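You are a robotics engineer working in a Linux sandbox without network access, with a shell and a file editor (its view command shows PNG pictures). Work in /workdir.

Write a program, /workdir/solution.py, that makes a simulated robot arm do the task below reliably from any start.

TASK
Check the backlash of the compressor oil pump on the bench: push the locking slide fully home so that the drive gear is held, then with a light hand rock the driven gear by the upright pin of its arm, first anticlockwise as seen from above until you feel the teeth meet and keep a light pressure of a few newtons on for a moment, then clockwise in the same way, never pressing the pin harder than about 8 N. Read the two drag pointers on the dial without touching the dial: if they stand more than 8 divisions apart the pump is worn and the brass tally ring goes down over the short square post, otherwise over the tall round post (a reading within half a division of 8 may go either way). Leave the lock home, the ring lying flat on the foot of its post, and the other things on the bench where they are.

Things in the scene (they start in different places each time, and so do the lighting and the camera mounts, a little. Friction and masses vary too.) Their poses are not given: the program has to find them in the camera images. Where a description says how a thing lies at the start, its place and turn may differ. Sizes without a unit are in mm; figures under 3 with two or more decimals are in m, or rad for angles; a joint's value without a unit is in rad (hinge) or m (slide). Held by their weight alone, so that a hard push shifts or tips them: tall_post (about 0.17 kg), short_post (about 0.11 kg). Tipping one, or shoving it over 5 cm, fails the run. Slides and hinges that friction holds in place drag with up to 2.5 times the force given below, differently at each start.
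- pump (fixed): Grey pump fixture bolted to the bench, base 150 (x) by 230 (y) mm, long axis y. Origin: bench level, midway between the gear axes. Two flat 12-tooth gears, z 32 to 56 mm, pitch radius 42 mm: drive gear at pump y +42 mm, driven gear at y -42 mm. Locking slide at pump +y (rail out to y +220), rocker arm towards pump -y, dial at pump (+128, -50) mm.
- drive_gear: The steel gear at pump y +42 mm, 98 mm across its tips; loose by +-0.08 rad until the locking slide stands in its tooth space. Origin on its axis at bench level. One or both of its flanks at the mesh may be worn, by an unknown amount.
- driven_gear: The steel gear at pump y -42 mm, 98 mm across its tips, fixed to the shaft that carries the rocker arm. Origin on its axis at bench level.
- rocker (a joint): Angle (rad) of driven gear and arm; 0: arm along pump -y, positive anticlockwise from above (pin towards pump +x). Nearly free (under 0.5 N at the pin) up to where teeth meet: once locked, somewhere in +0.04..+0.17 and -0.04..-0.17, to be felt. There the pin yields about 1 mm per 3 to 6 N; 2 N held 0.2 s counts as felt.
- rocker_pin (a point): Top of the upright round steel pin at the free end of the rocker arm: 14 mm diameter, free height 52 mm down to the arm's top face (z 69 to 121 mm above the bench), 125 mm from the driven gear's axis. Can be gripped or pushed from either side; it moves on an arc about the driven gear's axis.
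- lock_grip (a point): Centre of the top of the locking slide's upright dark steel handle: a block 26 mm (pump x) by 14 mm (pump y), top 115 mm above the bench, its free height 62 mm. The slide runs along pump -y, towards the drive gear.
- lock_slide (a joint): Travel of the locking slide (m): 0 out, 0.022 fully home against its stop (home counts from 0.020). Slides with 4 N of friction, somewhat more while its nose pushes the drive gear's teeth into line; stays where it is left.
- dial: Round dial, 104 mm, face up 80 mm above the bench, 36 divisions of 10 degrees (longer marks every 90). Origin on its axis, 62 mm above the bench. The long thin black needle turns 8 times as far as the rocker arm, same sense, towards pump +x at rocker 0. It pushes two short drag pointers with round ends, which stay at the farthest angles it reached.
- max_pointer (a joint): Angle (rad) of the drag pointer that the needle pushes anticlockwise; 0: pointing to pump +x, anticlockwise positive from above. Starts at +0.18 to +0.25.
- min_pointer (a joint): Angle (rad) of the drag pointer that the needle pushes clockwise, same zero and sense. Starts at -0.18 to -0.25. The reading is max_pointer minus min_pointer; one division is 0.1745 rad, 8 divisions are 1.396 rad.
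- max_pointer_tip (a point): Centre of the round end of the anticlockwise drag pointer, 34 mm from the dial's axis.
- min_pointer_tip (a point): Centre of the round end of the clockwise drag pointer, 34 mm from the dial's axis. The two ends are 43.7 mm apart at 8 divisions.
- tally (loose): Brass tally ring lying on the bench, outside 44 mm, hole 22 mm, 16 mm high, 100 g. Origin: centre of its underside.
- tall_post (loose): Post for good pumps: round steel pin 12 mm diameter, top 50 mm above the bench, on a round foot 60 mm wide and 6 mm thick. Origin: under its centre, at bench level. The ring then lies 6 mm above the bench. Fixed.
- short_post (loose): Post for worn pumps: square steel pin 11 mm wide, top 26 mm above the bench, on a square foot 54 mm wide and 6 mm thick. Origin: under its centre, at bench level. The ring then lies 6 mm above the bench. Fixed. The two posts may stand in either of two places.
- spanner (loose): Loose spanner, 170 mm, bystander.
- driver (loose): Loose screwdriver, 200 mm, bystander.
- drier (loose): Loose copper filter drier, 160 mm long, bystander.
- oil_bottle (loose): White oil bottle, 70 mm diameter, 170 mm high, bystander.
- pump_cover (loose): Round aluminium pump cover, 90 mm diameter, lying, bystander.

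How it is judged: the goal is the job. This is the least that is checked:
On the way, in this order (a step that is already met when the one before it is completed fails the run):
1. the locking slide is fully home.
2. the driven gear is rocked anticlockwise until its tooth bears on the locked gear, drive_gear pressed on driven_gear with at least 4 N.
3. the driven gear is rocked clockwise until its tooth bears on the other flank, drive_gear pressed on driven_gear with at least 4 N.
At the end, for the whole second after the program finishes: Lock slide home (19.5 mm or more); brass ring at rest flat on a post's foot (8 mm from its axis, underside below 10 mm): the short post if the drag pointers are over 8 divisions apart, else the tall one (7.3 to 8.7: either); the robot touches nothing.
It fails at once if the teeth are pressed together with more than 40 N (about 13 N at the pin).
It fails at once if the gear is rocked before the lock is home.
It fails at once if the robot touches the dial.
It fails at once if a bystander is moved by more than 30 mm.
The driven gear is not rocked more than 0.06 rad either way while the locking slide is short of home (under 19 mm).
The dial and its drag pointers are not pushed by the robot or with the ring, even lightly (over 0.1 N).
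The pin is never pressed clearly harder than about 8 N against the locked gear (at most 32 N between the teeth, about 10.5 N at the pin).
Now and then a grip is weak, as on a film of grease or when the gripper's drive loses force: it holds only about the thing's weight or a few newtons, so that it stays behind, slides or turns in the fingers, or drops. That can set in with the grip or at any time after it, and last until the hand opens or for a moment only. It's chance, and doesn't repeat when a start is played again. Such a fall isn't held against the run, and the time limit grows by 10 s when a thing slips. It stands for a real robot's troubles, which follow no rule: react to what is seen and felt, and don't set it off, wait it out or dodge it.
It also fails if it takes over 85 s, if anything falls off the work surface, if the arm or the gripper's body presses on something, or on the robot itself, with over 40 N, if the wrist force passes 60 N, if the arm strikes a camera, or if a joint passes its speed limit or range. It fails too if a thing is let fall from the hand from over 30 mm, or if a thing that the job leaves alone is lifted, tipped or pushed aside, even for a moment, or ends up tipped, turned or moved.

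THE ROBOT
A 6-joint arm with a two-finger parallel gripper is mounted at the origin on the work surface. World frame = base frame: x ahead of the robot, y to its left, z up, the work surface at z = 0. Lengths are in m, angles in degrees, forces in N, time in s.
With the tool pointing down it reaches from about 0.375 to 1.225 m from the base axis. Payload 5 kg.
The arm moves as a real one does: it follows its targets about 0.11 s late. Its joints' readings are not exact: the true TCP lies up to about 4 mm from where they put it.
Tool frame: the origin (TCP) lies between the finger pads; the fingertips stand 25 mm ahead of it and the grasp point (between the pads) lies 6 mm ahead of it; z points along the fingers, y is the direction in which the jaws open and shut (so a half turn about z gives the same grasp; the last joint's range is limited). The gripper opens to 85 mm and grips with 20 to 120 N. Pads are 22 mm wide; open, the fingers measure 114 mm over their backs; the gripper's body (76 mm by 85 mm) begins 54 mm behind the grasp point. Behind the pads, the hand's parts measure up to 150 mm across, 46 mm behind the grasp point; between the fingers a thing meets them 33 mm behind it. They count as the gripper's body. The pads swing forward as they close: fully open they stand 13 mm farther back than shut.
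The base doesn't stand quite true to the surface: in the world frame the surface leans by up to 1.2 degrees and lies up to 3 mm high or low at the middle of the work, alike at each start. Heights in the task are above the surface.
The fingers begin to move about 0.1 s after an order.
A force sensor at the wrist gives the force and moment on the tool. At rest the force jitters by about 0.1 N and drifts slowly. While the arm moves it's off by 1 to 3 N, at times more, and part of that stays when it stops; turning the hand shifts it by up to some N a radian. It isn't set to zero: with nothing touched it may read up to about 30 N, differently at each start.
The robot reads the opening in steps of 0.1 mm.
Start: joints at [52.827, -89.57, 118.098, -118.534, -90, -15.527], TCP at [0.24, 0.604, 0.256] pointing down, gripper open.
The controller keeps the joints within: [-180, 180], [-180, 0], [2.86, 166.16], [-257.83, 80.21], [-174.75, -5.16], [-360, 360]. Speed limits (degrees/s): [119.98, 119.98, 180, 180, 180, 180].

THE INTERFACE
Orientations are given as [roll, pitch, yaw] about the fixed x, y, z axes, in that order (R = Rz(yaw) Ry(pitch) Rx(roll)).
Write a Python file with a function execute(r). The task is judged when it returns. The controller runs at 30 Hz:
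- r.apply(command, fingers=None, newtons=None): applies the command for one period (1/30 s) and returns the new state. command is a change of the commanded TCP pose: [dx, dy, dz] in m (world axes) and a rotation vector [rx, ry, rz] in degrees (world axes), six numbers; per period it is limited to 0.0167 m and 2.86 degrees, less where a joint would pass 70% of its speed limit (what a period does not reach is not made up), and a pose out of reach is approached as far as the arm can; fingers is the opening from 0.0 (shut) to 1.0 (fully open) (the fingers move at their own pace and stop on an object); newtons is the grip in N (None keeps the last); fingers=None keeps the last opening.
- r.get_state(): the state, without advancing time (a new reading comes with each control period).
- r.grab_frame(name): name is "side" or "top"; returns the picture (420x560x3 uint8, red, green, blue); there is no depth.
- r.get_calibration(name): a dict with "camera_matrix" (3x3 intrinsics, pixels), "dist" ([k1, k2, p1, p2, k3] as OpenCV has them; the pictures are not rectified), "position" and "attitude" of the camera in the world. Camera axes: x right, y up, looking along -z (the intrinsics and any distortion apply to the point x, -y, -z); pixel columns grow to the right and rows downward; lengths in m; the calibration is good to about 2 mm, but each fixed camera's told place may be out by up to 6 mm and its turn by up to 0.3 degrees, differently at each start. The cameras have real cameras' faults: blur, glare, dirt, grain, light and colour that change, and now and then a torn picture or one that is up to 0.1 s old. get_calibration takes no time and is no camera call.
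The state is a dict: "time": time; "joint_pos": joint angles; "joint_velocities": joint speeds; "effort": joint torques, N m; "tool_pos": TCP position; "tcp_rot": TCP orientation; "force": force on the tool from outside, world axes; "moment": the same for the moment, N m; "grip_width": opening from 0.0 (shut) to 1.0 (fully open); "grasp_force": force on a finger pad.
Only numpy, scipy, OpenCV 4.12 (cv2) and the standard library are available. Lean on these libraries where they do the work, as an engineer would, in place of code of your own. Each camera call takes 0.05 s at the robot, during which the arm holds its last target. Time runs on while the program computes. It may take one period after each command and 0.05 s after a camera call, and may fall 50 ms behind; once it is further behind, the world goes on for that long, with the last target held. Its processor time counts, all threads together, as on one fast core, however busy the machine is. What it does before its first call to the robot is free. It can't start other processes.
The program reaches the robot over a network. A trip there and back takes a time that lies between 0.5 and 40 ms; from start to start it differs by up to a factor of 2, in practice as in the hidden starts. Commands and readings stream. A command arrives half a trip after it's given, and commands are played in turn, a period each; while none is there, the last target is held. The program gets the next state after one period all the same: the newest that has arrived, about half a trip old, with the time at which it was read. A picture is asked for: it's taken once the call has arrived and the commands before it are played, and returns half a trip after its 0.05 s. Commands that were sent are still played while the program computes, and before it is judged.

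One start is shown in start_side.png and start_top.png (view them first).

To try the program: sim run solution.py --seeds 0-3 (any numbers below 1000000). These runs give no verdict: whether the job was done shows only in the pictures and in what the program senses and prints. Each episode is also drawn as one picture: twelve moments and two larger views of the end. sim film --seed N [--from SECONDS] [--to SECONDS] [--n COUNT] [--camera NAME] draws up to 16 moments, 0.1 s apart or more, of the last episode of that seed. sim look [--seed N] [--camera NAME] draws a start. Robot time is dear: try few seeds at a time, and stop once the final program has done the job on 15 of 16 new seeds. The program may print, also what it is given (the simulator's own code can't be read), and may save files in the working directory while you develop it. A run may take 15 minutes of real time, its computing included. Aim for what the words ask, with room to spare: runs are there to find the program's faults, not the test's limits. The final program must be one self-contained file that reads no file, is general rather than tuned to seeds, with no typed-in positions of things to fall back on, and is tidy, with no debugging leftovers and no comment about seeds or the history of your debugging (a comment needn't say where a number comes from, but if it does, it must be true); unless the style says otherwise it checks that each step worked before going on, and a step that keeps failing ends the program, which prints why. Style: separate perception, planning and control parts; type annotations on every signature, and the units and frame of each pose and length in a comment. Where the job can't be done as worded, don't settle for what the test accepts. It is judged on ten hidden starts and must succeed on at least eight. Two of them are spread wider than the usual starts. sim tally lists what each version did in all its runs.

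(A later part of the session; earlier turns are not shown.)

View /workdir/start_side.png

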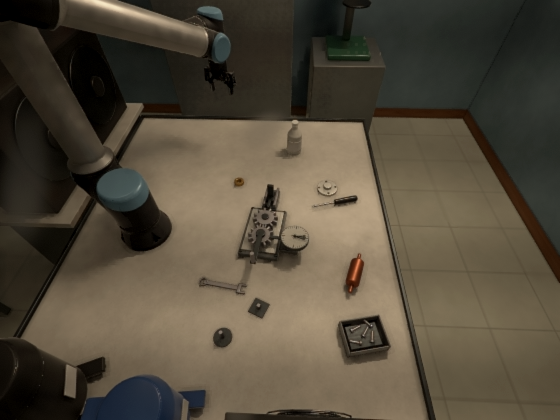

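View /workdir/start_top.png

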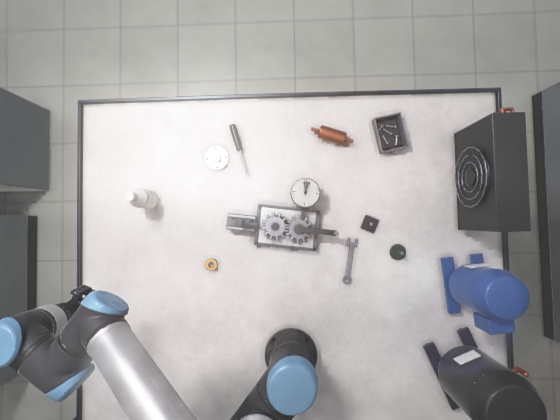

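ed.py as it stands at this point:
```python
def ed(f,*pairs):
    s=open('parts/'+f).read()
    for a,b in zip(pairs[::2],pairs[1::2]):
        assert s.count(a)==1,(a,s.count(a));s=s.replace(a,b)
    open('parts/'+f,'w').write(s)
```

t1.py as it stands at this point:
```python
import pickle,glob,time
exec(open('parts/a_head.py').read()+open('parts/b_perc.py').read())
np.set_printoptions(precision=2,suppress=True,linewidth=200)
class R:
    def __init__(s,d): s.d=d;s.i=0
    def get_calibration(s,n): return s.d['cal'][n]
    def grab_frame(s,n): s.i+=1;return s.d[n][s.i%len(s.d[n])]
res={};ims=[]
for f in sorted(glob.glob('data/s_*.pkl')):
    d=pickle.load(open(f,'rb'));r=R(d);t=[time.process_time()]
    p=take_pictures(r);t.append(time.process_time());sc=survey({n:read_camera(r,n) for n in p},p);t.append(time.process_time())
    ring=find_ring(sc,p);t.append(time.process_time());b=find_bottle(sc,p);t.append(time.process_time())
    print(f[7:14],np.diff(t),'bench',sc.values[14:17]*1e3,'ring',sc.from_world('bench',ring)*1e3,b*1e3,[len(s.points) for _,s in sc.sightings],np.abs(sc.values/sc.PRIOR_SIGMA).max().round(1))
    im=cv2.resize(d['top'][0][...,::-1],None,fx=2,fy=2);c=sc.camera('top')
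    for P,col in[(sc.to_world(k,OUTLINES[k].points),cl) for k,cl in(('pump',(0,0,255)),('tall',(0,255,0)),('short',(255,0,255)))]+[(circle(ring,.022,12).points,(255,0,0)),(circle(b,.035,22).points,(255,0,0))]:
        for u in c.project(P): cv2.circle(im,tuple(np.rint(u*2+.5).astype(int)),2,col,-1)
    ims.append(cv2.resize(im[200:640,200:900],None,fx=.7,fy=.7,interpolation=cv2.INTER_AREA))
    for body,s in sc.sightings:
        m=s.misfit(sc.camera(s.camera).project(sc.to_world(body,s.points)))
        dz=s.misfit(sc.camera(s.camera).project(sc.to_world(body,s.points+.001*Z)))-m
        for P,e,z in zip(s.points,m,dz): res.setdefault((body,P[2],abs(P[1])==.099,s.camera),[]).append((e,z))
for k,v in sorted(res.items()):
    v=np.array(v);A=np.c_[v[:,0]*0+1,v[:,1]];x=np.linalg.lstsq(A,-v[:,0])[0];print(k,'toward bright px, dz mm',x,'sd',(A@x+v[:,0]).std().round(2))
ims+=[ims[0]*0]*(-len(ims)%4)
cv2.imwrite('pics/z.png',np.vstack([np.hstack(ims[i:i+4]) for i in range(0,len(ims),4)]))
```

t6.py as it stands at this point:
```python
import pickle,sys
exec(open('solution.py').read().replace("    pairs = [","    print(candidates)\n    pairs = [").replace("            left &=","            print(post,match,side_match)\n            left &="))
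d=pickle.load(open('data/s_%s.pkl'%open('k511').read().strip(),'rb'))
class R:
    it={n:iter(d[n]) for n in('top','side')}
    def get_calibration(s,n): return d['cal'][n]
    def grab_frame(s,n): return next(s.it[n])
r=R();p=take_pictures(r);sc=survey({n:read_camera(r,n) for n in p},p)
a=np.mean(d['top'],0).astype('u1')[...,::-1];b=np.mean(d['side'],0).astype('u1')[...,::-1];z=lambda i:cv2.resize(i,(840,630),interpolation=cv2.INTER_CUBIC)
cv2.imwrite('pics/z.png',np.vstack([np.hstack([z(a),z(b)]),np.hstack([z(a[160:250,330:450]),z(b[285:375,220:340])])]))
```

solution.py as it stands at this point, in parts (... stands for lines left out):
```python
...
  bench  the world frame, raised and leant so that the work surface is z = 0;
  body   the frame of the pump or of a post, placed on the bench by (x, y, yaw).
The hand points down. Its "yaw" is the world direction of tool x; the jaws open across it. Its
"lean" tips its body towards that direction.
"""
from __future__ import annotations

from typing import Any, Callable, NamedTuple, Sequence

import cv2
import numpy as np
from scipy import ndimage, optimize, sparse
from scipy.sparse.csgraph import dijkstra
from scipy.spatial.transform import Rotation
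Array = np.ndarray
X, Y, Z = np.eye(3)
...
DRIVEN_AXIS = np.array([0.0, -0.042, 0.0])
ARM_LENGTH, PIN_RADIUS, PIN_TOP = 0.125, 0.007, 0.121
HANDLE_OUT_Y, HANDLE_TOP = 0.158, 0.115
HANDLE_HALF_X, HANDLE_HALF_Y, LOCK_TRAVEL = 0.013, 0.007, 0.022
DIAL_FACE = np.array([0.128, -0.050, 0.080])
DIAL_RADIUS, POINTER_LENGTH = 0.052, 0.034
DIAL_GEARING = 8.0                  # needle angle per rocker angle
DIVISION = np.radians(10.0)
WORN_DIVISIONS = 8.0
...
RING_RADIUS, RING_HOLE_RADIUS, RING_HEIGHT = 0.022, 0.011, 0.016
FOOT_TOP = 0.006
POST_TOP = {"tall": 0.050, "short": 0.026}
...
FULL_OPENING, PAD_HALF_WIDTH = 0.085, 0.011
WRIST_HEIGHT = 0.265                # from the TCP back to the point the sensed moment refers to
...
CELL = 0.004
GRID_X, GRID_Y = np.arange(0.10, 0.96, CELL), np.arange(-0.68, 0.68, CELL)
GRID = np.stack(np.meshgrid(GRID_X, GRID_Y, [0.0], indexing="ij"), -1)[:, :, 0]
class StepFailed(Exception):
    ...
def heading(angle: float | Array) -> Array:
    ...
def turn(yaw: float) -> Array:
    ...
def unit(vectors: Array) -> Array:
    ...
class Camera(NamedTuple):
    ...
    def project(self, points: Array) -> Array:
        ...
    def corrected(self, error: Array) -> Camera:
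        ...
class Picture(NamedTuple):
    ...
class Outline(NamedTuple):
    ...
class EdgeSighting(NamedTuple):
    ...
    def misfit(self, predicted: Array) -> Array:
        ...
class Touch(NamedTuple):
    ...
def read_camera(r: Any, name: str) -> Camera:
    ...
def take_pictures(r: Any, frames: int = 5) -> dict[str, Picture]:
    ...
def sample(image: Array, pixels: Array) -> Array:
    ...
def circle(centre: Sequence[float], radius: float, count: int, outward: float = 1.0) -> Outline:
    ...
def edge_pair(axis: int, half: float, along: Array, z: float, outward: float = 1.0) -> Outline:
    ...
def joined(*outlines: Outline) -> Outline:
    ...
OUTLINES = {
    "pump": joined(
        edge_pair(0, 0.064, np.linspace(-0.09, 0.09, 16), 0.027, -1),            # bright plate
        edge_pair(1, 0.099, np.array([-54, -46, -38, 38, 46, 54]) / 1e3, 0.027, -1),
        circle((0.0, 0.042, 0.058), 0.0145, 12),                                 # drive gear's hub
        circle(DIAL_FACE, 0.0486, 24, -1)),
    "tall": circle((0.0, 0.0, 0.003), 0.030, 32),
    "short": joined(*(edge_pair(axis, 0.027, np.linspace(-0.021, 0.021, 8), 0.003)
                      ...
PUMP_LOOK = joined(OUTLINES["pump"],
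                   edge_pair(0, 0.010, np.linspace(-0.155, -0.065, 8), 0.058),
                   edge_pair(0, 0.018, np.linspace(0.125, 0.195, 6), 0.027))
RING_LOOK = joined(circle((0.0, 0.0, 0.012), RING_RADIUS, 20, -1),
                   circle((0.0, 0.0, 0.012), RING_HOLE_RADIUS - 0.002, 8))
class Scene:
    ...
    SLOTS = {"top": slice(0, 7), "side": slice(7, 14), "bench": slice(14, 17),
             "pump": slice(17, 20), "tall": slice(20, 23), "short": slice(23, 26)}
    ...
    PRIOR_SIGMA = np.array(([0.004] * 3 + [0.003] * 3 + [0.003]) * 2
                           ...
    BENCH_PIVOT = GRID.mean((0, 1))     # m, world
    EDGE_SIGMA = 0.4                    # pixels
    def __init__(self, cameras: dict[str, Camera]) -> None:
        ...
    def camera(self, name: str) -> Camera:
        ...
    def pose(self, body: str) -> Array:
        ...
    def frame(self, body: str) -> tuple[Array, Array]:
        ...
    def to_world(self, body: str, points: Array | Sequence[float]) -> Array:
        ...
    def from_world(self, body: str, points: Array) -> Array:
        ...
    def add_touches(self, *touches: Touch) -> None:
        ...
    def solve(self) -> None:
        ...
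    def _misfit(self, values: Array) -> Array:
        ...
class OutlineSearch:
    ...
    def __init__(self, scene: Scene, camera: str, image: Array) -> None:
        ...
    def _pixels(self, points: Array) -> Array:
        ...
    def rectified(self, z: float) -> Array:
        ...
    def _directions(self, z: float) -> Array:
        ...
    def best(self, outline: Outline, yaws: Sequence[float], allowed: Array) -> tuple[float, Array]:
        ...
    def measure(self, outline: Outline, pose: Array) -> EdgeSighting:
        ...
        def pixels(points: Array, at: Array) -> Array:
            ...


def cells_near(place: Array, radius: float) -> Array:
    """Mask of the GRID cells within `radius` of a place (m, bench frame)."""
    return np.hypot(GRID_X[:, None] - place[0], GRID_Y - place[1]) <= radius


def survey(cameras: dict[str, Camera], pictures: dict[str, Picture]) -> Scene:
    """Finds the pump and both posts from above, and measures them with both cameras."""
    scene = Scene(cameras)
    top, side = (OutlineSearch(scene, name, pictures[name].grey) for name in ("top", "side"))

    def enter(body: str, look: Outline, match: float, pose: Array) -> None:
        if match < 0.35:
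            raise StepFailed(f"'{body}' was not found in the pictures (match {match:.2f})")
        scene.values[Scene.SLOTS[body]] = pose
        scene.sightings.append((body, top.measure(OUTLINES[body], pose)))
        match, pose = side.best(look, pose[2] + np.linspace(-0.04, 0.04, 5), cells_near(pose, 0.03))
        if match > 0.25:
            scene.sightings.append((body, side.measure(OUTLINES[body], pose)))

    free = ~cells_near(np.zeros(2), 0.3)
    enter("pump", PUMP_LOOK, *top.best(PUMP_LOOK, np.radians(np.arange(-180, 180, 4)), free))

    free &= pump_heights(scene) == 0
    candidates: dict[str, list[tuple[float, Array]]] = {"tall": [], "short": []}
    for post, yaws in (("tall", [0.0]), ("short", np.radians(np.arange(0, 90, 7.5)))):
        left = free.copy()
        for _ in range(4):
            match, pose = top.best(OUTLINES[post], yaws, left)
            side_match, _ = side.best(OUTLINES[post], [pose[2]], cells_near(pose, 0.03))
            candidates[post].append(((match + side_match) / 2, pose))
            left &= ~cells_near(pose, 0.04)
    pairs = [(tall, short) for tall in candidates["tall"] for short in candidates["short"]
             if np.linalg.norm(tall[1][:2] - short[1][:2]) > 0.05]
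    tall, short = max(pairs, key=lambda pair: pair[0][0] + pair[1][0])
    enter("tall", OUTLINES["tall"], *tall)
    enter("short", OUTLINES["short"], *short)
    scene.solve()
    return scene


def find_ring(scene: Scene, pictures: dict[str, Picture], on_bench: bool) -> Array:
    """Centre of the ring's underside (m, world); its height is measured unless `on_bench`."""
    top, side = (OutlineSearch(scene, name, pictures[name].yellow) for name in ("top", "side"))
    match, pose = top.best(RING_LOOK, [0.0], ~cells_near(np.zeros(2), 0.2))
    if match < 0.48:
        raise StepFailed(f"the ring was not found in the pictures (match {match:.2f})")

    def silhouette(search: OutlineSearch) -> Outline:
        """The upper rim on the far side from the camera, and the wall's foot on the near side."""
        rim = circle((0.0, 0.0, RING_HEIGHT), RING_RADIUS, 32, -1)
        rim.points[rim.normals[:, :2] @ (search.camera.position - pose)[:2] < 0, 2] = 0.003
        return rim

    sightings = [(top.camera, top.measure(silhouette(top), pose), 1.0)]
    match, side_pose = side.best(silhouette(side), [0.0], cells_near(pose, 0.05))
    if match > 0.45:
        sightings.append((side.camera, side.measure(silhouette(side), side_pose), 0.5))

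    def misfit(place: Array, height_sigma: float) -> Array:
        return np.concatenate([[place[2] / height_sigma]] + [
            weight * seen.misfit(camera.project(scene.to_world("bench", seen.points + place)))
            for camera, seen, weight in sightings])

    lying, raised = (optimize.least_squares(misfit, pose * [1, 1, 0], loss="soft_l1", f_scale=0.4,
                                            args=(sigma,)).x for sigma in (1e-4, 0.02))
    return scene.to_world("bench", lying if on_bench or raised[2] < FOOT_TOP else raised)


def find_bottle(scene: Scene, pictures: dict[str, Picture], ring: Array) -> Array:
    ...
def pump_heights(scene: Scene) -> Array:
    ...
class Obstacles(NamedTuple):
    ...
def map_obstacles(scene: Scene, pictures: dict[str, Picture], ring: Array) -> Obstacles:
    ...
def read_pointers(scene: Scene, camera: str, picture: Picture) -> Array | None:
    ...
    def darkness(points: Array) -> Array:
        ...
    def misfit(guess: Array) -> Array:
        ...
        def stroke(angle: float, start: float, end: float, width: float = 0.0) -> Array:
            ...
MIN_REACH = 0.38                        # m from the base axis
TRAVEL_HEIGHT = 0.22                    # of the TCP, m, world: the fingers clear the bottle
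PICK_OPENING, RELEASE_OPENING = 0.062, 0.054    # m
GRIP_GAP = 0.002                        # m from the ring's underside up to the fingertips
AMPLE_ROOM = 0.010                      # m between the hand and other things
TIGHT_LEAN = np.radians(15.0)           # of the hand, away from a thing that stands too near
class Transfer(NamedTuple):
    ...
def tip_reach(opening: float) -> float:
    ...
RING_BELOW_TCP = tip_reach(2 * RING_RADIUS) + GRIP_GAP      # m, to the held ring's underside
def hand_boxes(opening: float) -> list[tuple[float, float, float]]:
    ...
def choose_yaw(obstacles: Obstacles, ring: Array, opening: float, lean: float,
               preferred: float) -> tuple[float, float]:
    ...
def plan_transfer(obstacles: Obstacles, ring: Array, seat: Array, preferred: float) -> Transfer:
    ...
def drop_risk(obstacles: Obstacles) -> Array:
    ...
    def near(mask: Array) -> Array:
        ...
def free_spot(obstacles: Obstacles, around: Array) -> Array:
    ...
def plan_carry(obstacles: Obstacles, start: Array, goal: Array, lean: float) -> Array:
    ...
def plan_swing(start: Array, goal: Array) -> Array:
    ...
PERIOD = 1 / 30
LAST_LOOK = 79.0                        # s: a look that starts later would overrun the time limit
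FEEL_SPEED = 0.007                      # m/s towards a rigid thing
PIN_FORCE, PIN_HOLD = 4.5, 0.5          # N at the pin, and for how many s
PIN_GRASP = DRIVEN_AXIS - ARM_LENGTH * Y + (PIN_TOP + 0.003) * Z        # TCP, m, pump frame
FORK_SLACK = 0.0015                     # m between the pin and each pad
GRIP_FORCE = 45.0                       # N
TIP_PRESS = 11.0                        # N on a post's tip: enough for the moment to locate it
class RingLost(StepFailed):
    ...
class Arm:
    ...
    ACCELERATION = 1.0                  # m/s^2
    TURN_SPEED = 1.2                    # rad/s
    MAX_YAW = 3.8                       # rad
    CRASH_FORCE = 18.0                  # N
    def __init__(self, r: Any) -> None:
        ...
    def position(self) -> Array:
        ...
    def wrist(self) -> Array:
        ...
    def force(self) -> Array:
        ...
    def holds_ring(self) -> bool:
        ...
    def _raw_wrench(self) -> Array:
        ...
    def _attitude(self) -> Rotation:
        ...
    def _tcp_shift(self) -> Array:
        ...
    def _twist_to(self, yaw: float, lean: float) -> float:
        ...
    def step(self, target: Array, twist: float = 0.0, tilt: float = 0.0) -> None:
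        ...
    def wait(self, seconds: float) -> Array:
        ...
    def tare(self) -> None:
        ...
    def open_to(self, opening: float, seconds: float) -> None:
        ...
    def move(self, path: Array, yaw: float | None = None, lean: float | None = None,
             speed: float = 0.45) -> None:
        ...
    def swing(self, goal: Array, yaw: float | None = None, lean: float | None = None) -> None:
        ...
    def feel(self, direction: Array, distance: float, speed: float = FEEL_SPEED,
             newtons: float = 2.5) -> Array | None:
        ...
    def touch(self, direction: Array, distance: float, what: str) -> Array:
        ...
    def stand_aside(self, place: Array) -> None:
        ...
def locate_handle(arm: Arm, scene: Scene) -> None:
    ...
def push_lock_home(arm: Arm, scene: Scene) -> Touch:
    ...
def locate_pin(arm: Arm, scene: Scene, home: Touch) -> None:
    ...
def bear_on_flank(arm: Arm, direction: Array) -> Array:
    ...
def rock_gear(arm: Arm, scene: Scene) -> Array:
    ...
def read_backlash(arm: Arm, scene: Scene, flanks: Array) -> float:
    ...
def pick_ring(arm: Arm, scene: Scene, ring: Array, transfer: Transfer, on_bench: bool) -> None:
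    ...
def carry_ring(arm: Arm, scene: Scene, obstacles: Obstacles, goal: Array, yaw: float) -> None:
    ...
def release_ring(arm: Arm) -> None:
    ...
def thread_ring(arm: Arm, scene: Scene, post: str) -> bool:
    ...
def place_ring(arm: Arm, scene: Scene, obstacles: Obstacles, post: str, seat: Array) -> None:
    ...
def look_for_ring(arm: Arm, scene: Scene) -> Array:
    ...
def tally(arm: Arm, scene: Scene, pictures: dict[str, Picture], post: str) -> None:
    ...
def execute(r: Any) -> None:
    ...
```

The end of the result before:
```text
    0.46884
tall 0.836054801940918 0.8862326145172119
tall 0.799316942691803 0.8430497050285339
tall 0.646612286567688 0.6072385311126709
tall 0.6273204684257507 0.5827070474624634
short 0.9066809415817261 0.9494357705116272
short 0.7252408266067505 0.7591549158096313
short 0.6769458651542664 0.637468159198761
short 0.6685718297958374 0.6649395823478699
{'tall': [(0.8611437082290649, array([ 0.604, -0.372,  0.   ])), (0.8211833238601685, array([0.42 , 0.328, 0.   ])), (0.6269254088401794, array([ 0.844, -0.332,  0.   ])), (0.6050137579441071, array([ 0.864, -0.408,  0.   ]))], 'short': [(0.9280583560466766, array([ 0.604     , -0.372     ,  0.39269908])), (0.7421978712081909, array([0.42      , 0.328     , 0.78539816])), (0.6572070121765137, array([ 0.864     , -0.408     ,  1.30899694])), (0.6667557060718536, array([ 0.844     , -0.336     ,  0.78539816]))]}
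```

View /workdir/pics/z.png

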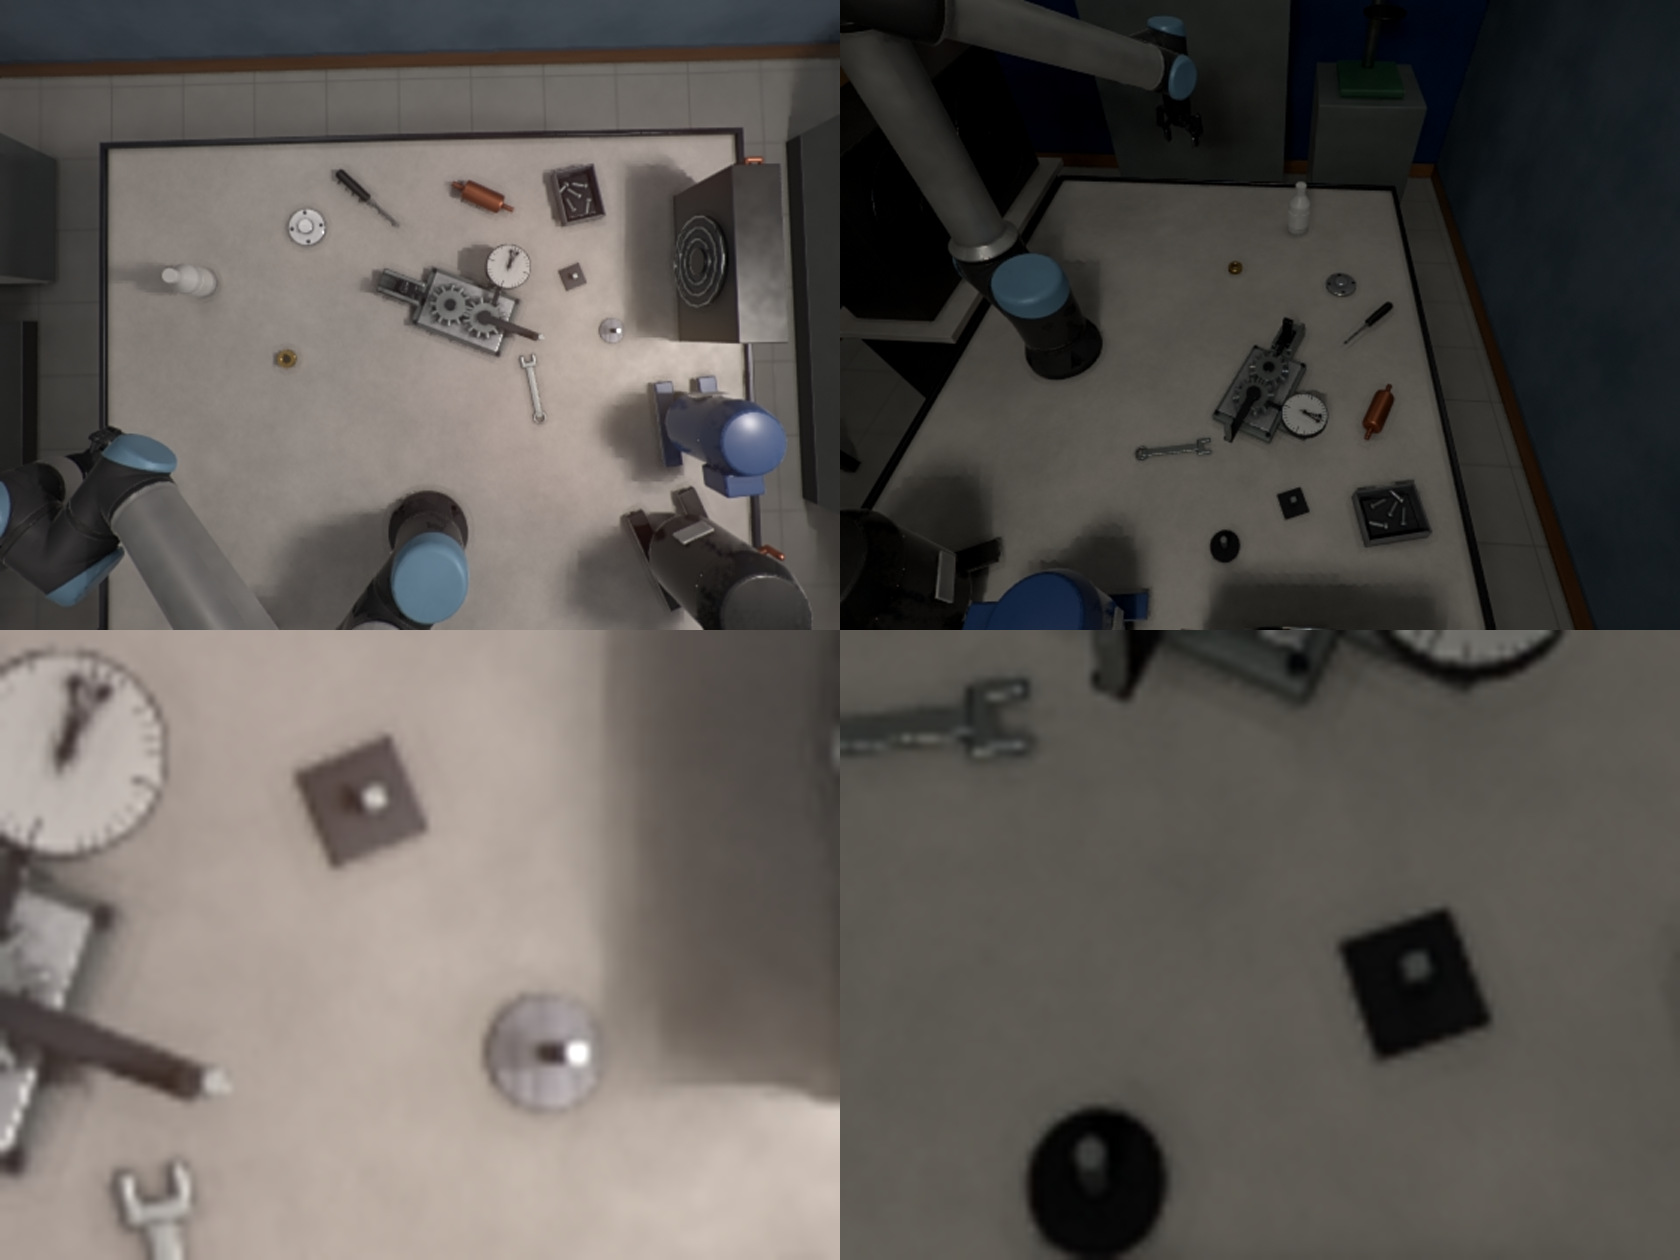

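```bash
cd /workdir; cp solution.py prev.py; python3 - <<'E'
from ed import ed
s=open('parts/b_perc.py').read()
a=s.index('def survey');b=s.index('def find_ring')
s=s[:a]+'''class Match(NamedTuple):
    score: float        # up to 1
    pose: Array         # x, y (m) and yaw (rad), bench frame
    search: OutlineSearch


def find_posts(searches: Sequence[OutlineSearch], free: Array) -> dict[str, list[Match]]:
    """Each post's matches, best camera first. Glare can wash a foot out in either camera."""
    candidates: dict[str, list[list[Match]]] = {"tall": [], "short": []}
    for post, yaws in (("tall", [0.0]), ("short", np.radians(np.arange(0, 90, 10)))):
        for lead, other in (searches, searches[::-1]):
            left = free.copy()
            for _ in range(3):
                found = Match(*lead.best(OUTLINES[post], yaws, left), lead)
                around = cells_near(found.pose, 0.03)
                again = Match(*other.best(OUTLINES[post], found.pose[2:], around), other)
                candidates[post].append(sorted([found, again], key=lambda match: -match.score))
                left &= ~around
    pairs = [(tall, short) for tall in candidates["tall"] for short in candidates["short"]
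             if np.linalg.norm(tall[0].pose[:2] - short[0].pose[:2]) > 0.05]
    tall, short = max(pairs, key=lambda pair: sum(6 * a.score + b.score for a, b in pair))
    return {"tall": tall, "short": short}


def survey(cameras: dict[str, Camera], pictures: dict[str, Picture]) -> Scene:
    """Finds the pump and both posts, and measures each with the cameras that show it well."""
    scene = Scene(cameras)
    top, side = (OutlineSearch(scene, name, pictures[name].grey) for name in ("top", "side"))

    def enter(body: str, matches: list[Match], sure: float, usable: float) -> None:
        if matches[0].score < sure:
            raise StepFailed(f"'{body}' was not found (best match {matches[0].score:.2f})")
        scene.values[Scene.SLOTS[body]] = matches[0].pose
        scene.sightings += [(body, match.search.measure(OUTLINES[body], match.pose))
                            for match in matches if match.score > usable]

    pump = Match(*top.best(PUMP_LOOK, np.radians(np.arange(-180, 180, 4)),
                           ~cells_near(np.zeros(2), 0.3)), top)
    again = Match(*side.best(PUMP_LOOK, pump.pose[2] + np.linspace(-0.04, 0.04, 5),
                             cells_near(pump.pose, 0.03)), side)
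    enter("pump", [pump, again], sure=0.4, usable=0.25)

    ring = find_ring(scene, pictures, on_bench=True)
    free = (pump_heights(scene) == 0) & ~cells_near(ring, 0.04) & ~cells_near(np.zeros(2), 0.3)
    for post, matches in find_posts((top, side), free).items():
        enter(post, matches, sure=0.74, usable=0.65)
    scene.solve()
    return scene


'''+s[b:]
open('parts/b_perc.py','w').write(s)
ed('b_perc.py','''    match, pose = top.best(RING_LOOK, [0.0], ~cells_near(np.zeros(2), 0.2))
    if match < 0.48:
        raise StepFailed(f"the ring was not found in the pictures (match {match:.2f})")
''','','''    sightings = [(top.camera, top.measure(silhouette(top), pose), 1.0)]
    match, side_pose = side.best(silhouette(side), [0.0], cells_near(pose, 0.05))
    if match > 0.45:
        sightings.append((side.camera, side.measure(silhouette(side), side_pose), 0.5))
''','''    sightings = []
    region = ~cells_near(np.zeros(2), 0.2)
    match, pose = top.best(RING_LOOK, [0.0], region)
    if match > 0.48:
        sightings.append((top.camera, top.measure(silhouette(top, pose), pose), 1.0))
        region = cells_near(pose, 0.05)
    match, side_pose = side.best(silhouette(side, GRID[region].mean(0)), [0.0], region)
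    if match > (0.45 if sightings else 0.72):
        pose = pose if sightings else side_pose
        sightings.append((side.camera, side.measure(silhouette(side, pose), side_pose), 0.5))
    if not sightings:
        raise StepFailed("the ring was not found in the pictures")
''',"def silhouette(search: OutlineSearch)","def silhouette(search: OutlineSearch, place: Array)","search.camera.position - pose","search.camera.position - place")
E
cat parts/[abcd]_*.py > solution.py; awk 'length>101' solution.py; cat > t7.py <<'E'
import pickle,glob,time,numpy as np,solution as S,prev as P
fp=S.find_posts;M=[]
def g(*a): o=fp(*a);M.append([round(m.score,2) for k in o for m in o[k]]);return o
S.find_posts=g;seen=set()
for f in sorted(glob.glob('data/s_*')+glob.glob('old/s_*')+glob.glob('data/r_*')):
    if f[-11:] in seen: continue
    seen.add(f[-11:]);d=pickle.load(open(f,'rb'))
    class R:
        it={n:iter(d[n]) for n in('top','side')}
        def get_calibration(s,n): return d['cal'][n]
        def grab_frame(s,n): return next(s.it[n])
    r=R();p=S.take_pictures(r);c={n:S.read_camera(r,n) for n in p};t=time.process_time();a=S.survey(c,p);t=time.process_time()-t;b=P.survey(c,p)
    ring=S.find_ring(a,p,True);q=dict(p,top=p['top']._replace(yellow=p['top'].yellow*0))
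    try: e=round(np.linalg.norm(S.find_ring(a,q,True)-ring)*1e3,1)
    except S.StepFailed: e=None
    print(f[-11:-4],'%.2fs'%t,M[-1],'moved',[round(float(np.linalg.norm((a.pose(k)-b.pose(k))[:2])*1e3),1) for k in('tall','short')],'side-only ring',e)
E
python3 t7.py
```

```text
0.43084 0.50s [0.93, 0.93, 0.93, 0.92] moved [0.1, 0.1] side-only ring 1.8
0.43391 0.51s [0.93, 0.93, 0.94, 0.92] moved [0.0, 0.0] side-only ring 1.5
0.43860 0.49s [0.93, 0.89, 0.91, 0.9] moved [0.0, 0.0] side-only ring 2.7
0.44078 0.55s [0.93, 0.92, 0.93, 0.91] moved [0.0, 0.0] side-only ring 2.8
0.44127 0.54s [0.93, 0.63, 0.92, 0.9] moved [0.8, 0.0] side-only ring 5.6
0.44140 0.53s [0.94, 0.92, 0.93, 0.93] moved [0.1, 0.0] side-only ring 3.6
0.44423 0.51s [0.93, 0.92, 0.91, 0.9] moved [0.0, 0.0] side-only ring 0.8
0.44479 0.53s [0.94, 0.89, 0.92, 0.91] moved [0.0, 0.0] side-only ring 3.7
0.44529 0.52s [0.94, 0.94, 0.92, 0.91] moved [0.0, 0.0] side-only ring 1.7
0.44561 0.54s [0.92, 0.91, 0.93, 0.92] moved [0.0, 0.0] side-only ring 1.6
0.44762 0.50s [0.93, 0.92, 0.91, 0.89] moved [0.0, 0.0] side-only ring 3.1
0.45068 0.50s [0.84, 0.8, 0.92, 0.91] moved [0.0, 0.0] side-only ring None
0.45159 0.52s [0.92, 0.91, 0.92, 0.91] moved [0.0, 0.0] side-only ring 1.7
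0.45598 0.52s [0.94, 0.93, 0.93, 0.93] moved [0.0, 0.0] side-only ring 2.1
0.45654 0.53s [0.93, 0.92, 0.93, 0.91] moved [0.1, 0.1] side-only ring 4.7
0.45965 0.56s [0.93, 0.86, 0.9, 0.83] moved [0.0, 0.0] side-only ring 3.0
0.46583 0.55s [0.93, 0.92, 0.93, 0.92] moved [0.1, 0.1] side-only ring 2.7
0.46589 0.53s [0.93, 0.92, 0.93, 0.92] moved [0.1, 0.1] side-only ring 2.7
0.46623 0.53s [0.94, 0.9, 0.93, 0.93] moved [0.2, 0.2] side-only ring 1.8
0.47036 0.58s [0.93, 0.92, 0.92, 0.9] moved [0.1, 0.1] side-only ring 1.1
0.47062 0.52s [0.92, 0.85, 0.91, 0.91] moved [0.1, 0.1] side-only ring 1.6
0.47108 0.52s [0.93, 0.93, 0.94, 0.92] moved [0.1, 0.2] side-only ring 0.8
0.47251 0.60s [0.94, 0.93, 0.93, 0.85] moved [0.0, 0.0] side-only ring 1.0
0.43559 0.53s [0.93, 0.93, 0.91, 0.91] moved [0.1, 0.0] side-only ring 1.8
0.43728 0.55s [0.93, 0.93, 0.94, 0.93] moved [0.1, 0.1] side-only ring 3.0
0.43823 0.59s [0.93, 0.84, 0.92, 0.91] moved [0.0, 0.0] side-only ring 2.7
0.43828 0.58s [0.94, 0.93, 0.93, 0.93] moved [0.1, 0.1] side-only ring 1.9
0.44008 0.59s [0.92, 0.91, 0.92, 0.89] moved [0.0, 0.1] side-only ring 3.4
0.44362 0.55s [0.93, 0.9, 0.93, 0.9] moved [0.1, 0.1] side-only ring 0.5
0.44520 0.54s [0.94, 0.92, 0.94, 0.91] moved [0.0, 0.0] side-only ring 2.2
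0.44605 0.54s [0.93, 0.93, 0.93, 0.93] moved [0.1, 0.0] side-only ring 3.2
0.44795 0.53s [0.94, 0.87, 0.94, 0.88] moved [0.0, 0.0] side-only ring 2.6
0.44911 0.53s [0.94, 0.81, 0.93, 0.9] moved [0.0, 0.0] side-only ring 0.7
0.44912 0.49s [0.92, 0.92, 0.91, 0.9] moved [0.0, 0.0] side-only ring 0.7
0.44915 0.44s [0.94, 0.93, 0.93, 0.88] moved [0.0, 0.0] side-only ring 0.5
0.45465 0.45s [0.93, 0.93, 0.92, 0.92] moved [0.0, 0.1] side-only ring 2.5
0.45624 0.44s [0.94, 0.94, 0.93, 0.92] moved [0.0, 0.1] side-only ring 3.1
0.45989 0.45s [0.93, 0.9, 0.93, 0.92] moved [0.4, 0.2] side-only ring 1.6
0.46102 0.46s [0.92, 0.91, 0.92, 0.92] moved [0.0, 0.0] side-only ring 2.2
0.46195 0.49s [0.93, 0.93, 0.91, 0.9] moved [0.1, 0.1] side-only ring 1.3
0.46764 0.51s [0.94, 0.76, 0.92, 0.91] moved [0.0, 0.0] side-only ring 3.7
0.46884 0.52s [0.95, 0.53, 0.94, 0.9] moved [786.5, 0.9] side-only ring 3.1
0.47088 0.48s [0.93, 0.93, 0.93, 0.92] moved [0.0, 0.0] side-only ring 1.0
0.47094 0.50s [0.94, 0.92, 0.92, 0.91] moved [0.1, 0.1] side-only ring 3.3
0.47292 0.51s [0.86, 0.82, 0.9, 0.9] moved [0.0, 0.0] side-only ring 6.7
0.43493 0.50s [0.93, 0.92, 0.93, 0.92] moved [0.0, 0.1] side-only ring 1.3
0.44394 0.50s [0.93, 0.91, 0.92, 0.92] moved [0.0, 0.0] side-only ring 4.8
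0.45831 0.52s [0.93, 0.92, 0.93, 0.92] moved [0.3, 0.2] side-only ring 2.8
```

```bash
cd /workdir; for s in 511 600-607 608-615; do sim run solution.py --seeds $s | sed 's/(forces smoothed.*limit)//' | grep -v -e printed -e drawn; done; sim tally | tail -2; python3 - <<'E'
import cv2,glob,os,numpy as np
ims=[]
for s in [511,*range(600,616)]:
    im=cv2.resize(cv2.imread(max(glob.glob(f'pics/film_*_{s}.png'),key=os.path.getmtime))[800:990,270:470],None,fx=1.7,fy=1.7,interpolation=cv2.INTER_CUBIC);cv2.putText(im,str(s),(5,20),0,.7,(0,0,255),2);ims.append(im)
ims.append(im*0);cv2.imwrite('pics/z.png',np.vstack([np.hstack(ims[i:i+6]) for i in range(0,18,6)]))
E
```

View /workdir/pics/z.png

```text
seed 511: ran (49.39 s, 0.78 s of it while the program computed)
  peaks : {'wrist_N': 25.46, 'joint_speed': 0.41}
    the lock stops after 17.8 mm
    the dial shows 5.35 divisions (the hand felt 5.67)
    the ring lies on the tall post, 3.5 mm off its axis
1 run
seed 600: ran (53.57 s, 0.82 s of it while the program computed)
  peaks : {'wrist_N': 21.11, 'joint_speed': 0.39}
    the lock stops after 21.9 mm
    the dial shows 7.29 divisions (the hand felt 7.61)
    the ring lies on the tall post, 1.2 mm off its axis
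seed 601: ran (54.4 s, 0.78 s of it while the program computed)
  peaks : {'wrist_N': 25.18, 'joint_speed': 0.49}
    the lock stops after 20.7 mm
    the dial shows 9.90 divisions (the hand felt 10.15)
    the ring lies on the short post, 0.9 mm off its axis
seed 602: ran (53.83 s, 0.72 s of it while the program computed)
  peaks : {'wrist_N': 22.95, 'joint_speed': 0.5}
    the lock stops after 19.2 mm
    the dial shows 10.67 divisions (the hand felt 10.89)
    the ring lies on the short post, 1.4 mm off its axis
seed 603: ran (54.88 s, 0.81 s of it while the program computed)
  peaks : {'wrist_N': 20.07, 'joint_speed': 0.42}
    the lock stops after 21.3 mm
    the dial shows 8.81 divisions (the hand felt 9.08)
    the ring lies on the short post, 0.3 mm off its axis
seed 604: ran (55.48 s, 0.79 s of it while the program computed)
  peaks : {'wrist_N': 27.16, 'joint_speed': 0.43}
    the lock stops after 17.5 mm
    the dial shows 10.76 divisions (the hand felt 10.96)
    the ring lies on the short post, 0.4 mm off its axis
seed 605: ran (51.97 s, 0.78 s of it while the program computed)
  peaks : {'wrist_N': 23.12, 'joint_speed': 0.44}
    the lock stops after 18.9 mm
    the dial shows 7.81 divisions (the hand felt 8.01)
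    the ring lies on the tall post, 2.5 mm off its axis
seed 606: ran (52.48 s, 0.78 s of it while the program computed)
  peaks : {'wrist_N': 21.42, 'joint_speed': 0.44}
    the lock stops after 21.5 mm
    the dial shows 8.18 divisions (the hand felt 8.43)
    the ring lies on the short post, 3.4 mm off its axis
seed 607: ran (53.88 s, 0.75 s of it while the program computed)
  peaks : {'wrist_N': 24.99, 'joint_speed': 0.4}
    the lock stops after 22.1 mm
    the dial shows 7.47 divisions (the hand felt 7.72)
    the ring lies on the tall post, 0.4 mm off its axis
8 run
seed 608: ran (53.04 s, 0.82 s of it while the program computed)
  peaks : {'wrist_N': 25.19, 'joint_speed': 0.4}
    the lock stops after 17.5 mm
    the dial shows 6.99 divisions (the hand felt 7.38)
    the ring lies on the tall post, 1.2 mm off its axis
seed 609: ran (51.34 s, 0.82 s of it while the program computed)
  peaks : {'wrist_N': 21.41, 'joint_speed': 0.45}
    the lock stops after 21.0 mm
    the dial shows 8.16 divisions (the hand felt 8.48)
    the ring lies on the short post, 1.0 mm off its axis
seed 610: ran (53.18 s, 0.83 s of it while the program computed)
  peaks : {'wrist_N': 20.92, 'joint_speed': 0.47}
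    the lock stops after 18.9 mm
    the dial shows 6.99 divisions (the hand felt 7.31)
    the ring lies on the tall post, 0.9 mm off its axis
seed 611: ran (51.06 s, 0.91 s of it while the program computed)
  peaks : {'wrist_N': 20.35, 'joint_speed': 0.47}
    the lock stops after 20.0 mm
    the dial shows 6.16 divisions (the hand felt 6.43)
    the ring lies on the tall post, 3.0 mm off its axis
seed 612: ran (52.93 s, 0.78 s of it while the program computed)
  peaks : {'wrist_N': 25.51, 'joint_speed': 0.45}
    the lock stops after 19.0 mm
    the dial shows 7.54 divisions (the hand felt 7.76)
    the ring lies on the tall post, 2.0 mm off its axis
seed 613: ran (54.53 s, 0.75 s of it while the program computed)
  peaks : {'wrist_N': 25.37, 'joint_speed': 0.45}
    the lock stops after 18.1 mm
    the dial shows 10.77 divisions (the hand felt 11.11)
    the ring lies on the short post, 1.1 mm off its axis
seed 614: ran (53.73 s, 0.83 s of it while the program computed)
  peaks : {'wrist_N': 24.61, 'joint_speed': 0.42}
    the lock stops after 18.3 mm
    the dial shows 7.98 divisions (the hand felt 8.23)
    the ring lies on the tall post, 1.8 mm off its axis
seed 615: ran (51.89 s, 0.79 s of it while the program computed)
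  peaks : {'wrist_N': 22.13, 'joint_speed': 0.38}
    the lock stops after 20.8 mm
    the dial shows 7.12 divisions (the hand felt 7.34)
    the ring lies on the tall post, 1.3 mm off its axis
8 run
version 14, solution.py: 16 runs, on seeds 500-515; peak wrist force 32 N, highest fall 0 mm, largest shift of a thing to be left alone 0 mm
version 15, solution.py as it stands: 17 runs, on seeds 511,600-615; peak wrist force 27 N, highest fall 0 mm, largest shift of a thing to be left alone 0 mm
```

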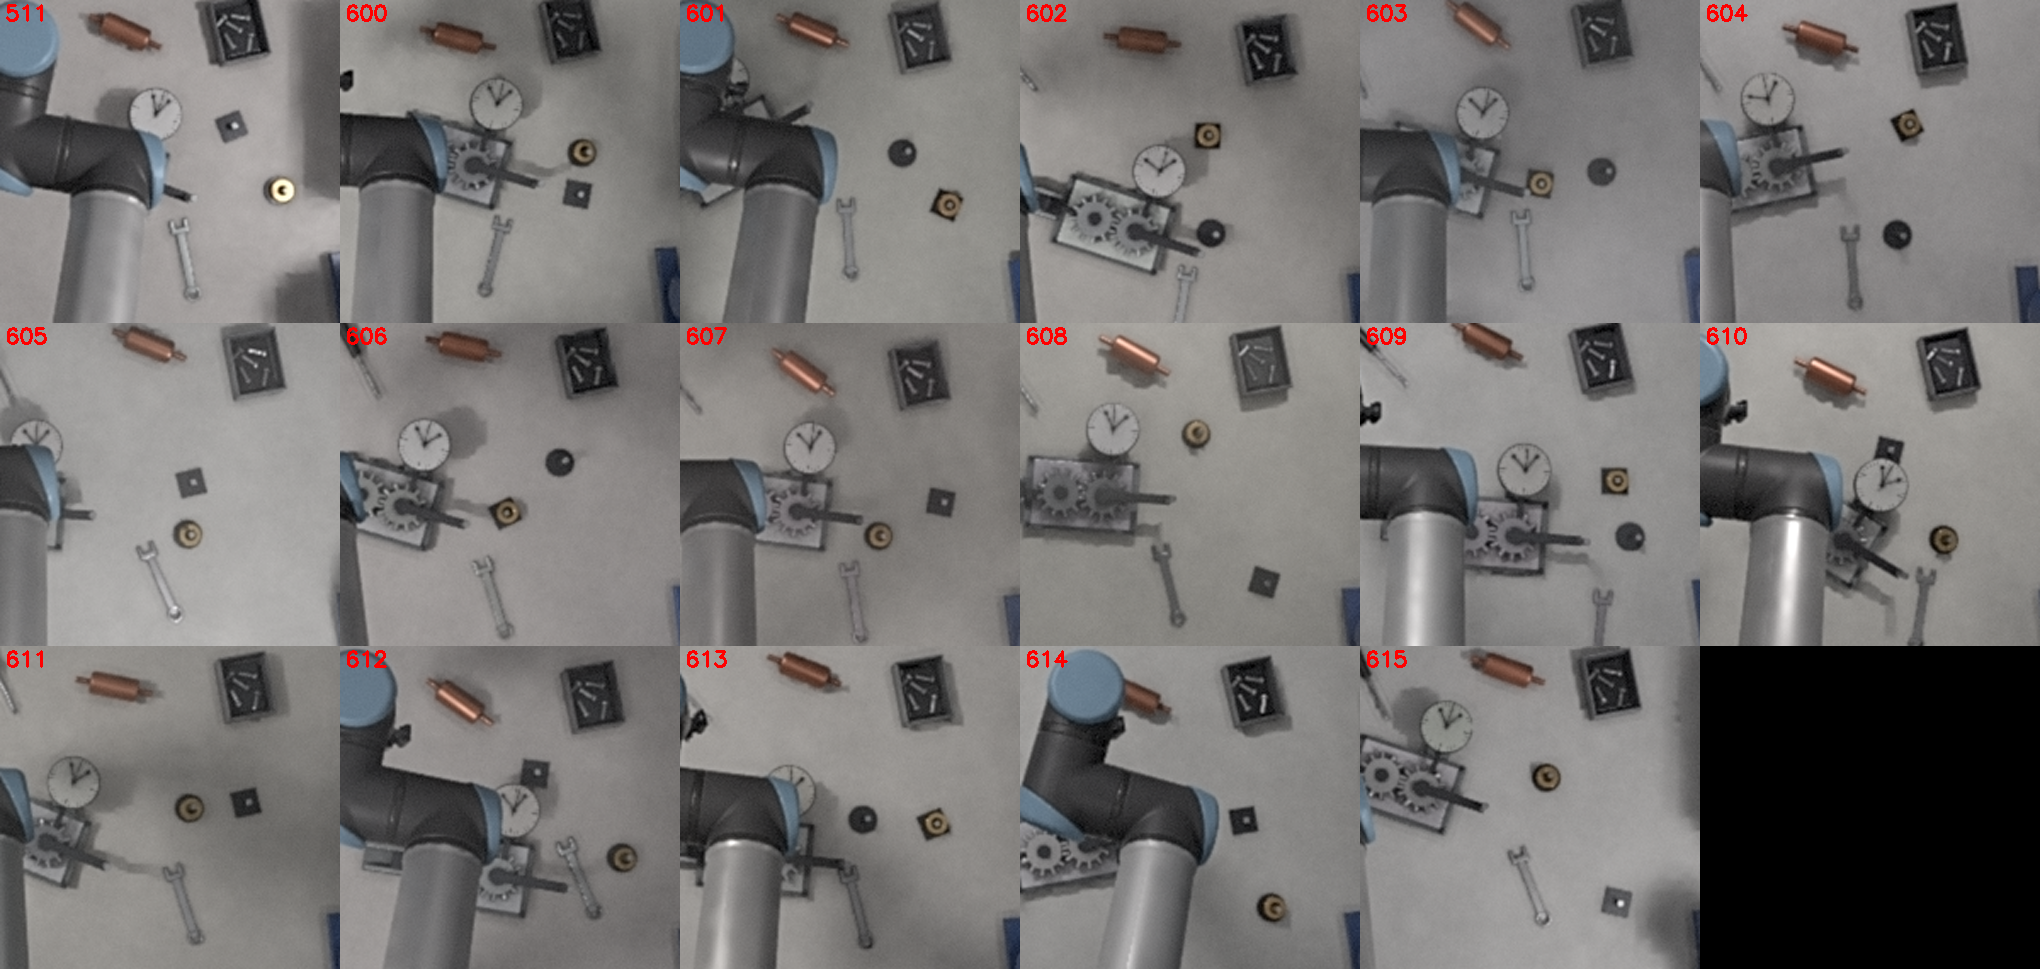

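```bash
cd /workdir; python3 - <<'E'
import ast,re
s=open('solution.py').read();t=ast.parse(s)
for n in ast.walk(t):
    if isinstance(n,ast.FunctionDef) and (n.returns is None or any(a.annotation is None and a.arg!='self' for a in n.args.args)): print('unannotated',n.name)
names={n.id for n in ast.walk(t) if isinstance(n,ast.Name)}|{n.name for n in ast.walk(t) if isinstance(n,(ast.FunctionDef,ast.ClassDef))}|{n.asname or n.name for n in ast.walk(t) if isinstance(n,ast.alias)}
print('used once:',[n for n in names if len(re.findall(r'\b%s\b'%n,s))==1])
E
cp solution.py prev.py; sed -i 's/Any, Callable, /Any, /' solution.py; diff prev.py solution.py; grep -niE "seed|debug|pickle|open\(" solution.py; sim run solution.py --seeds 616; cp pics/film_*_616.png pics/z.png
```

View /workdir/pics/z.png

```text
used once: ['Exception', 'execute', 'sorted', 'Callable', 'annotations']
12c12
< from typing import Any, Callable, NamedTuple, Sequence
---
> from typing import Any, NamedTuple, Sequence
seed 616: ran (52.97 s, 0.74 s of it while the program computed)
  peaks (forces smoothed over 0.04 s; joint_speed as a share of its limit): {'wrist_N': 22.1, 'joint_speed': 0.44}
  printed:
    the lock stops after 18.6 mm
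    the dial shows 10.79 divisions (the hand felt 11.16)
    the ring lies on the short post, 2.1 mm off its axis
seed 616 drawn, picture: /workdir/pics/film_121_616.png
1 run
```

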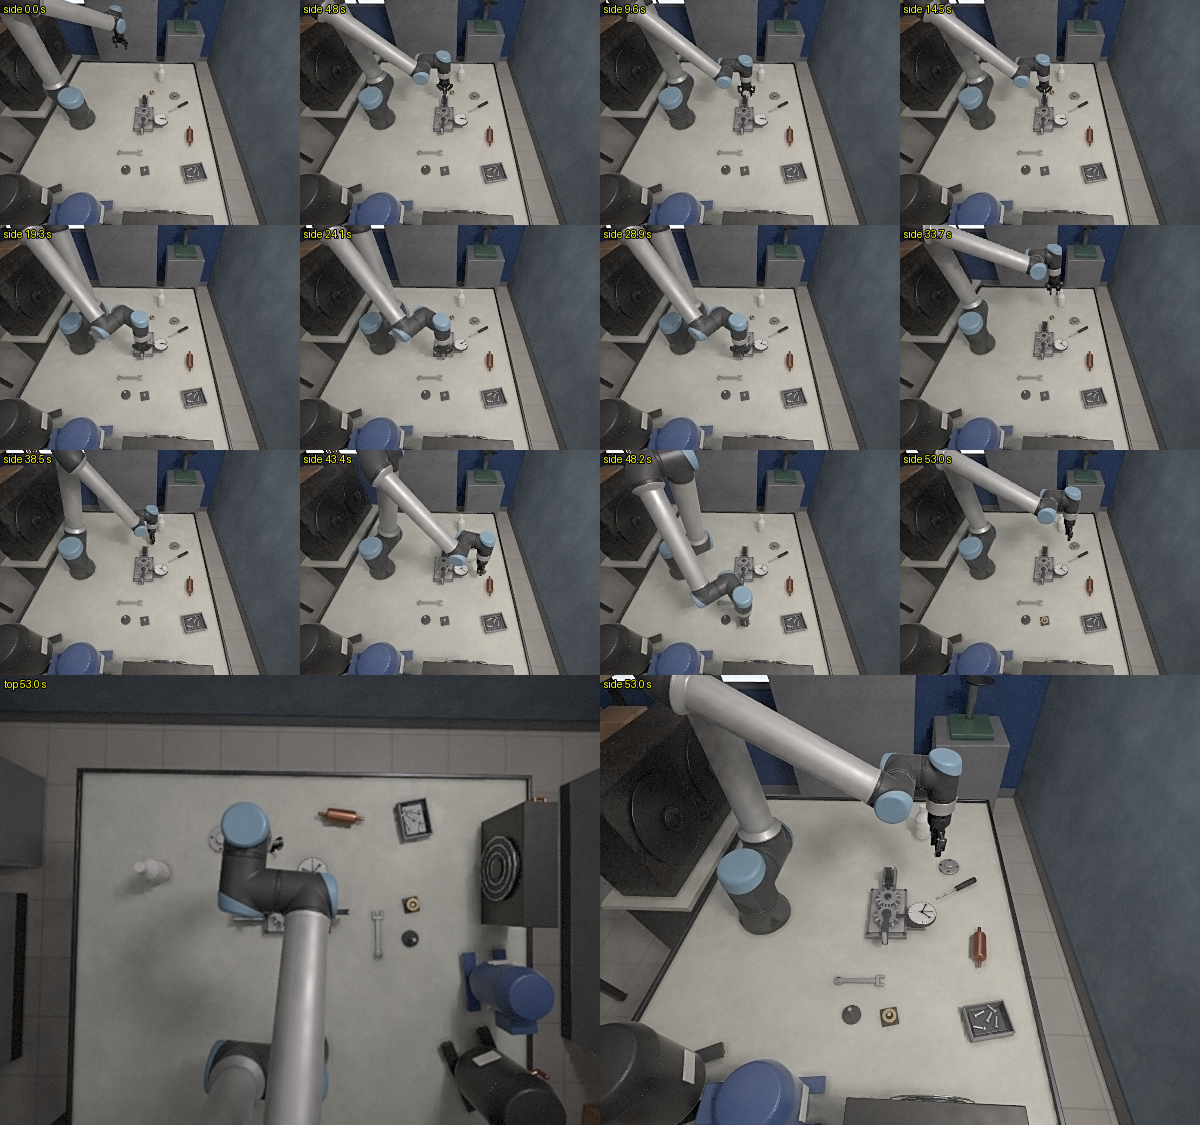

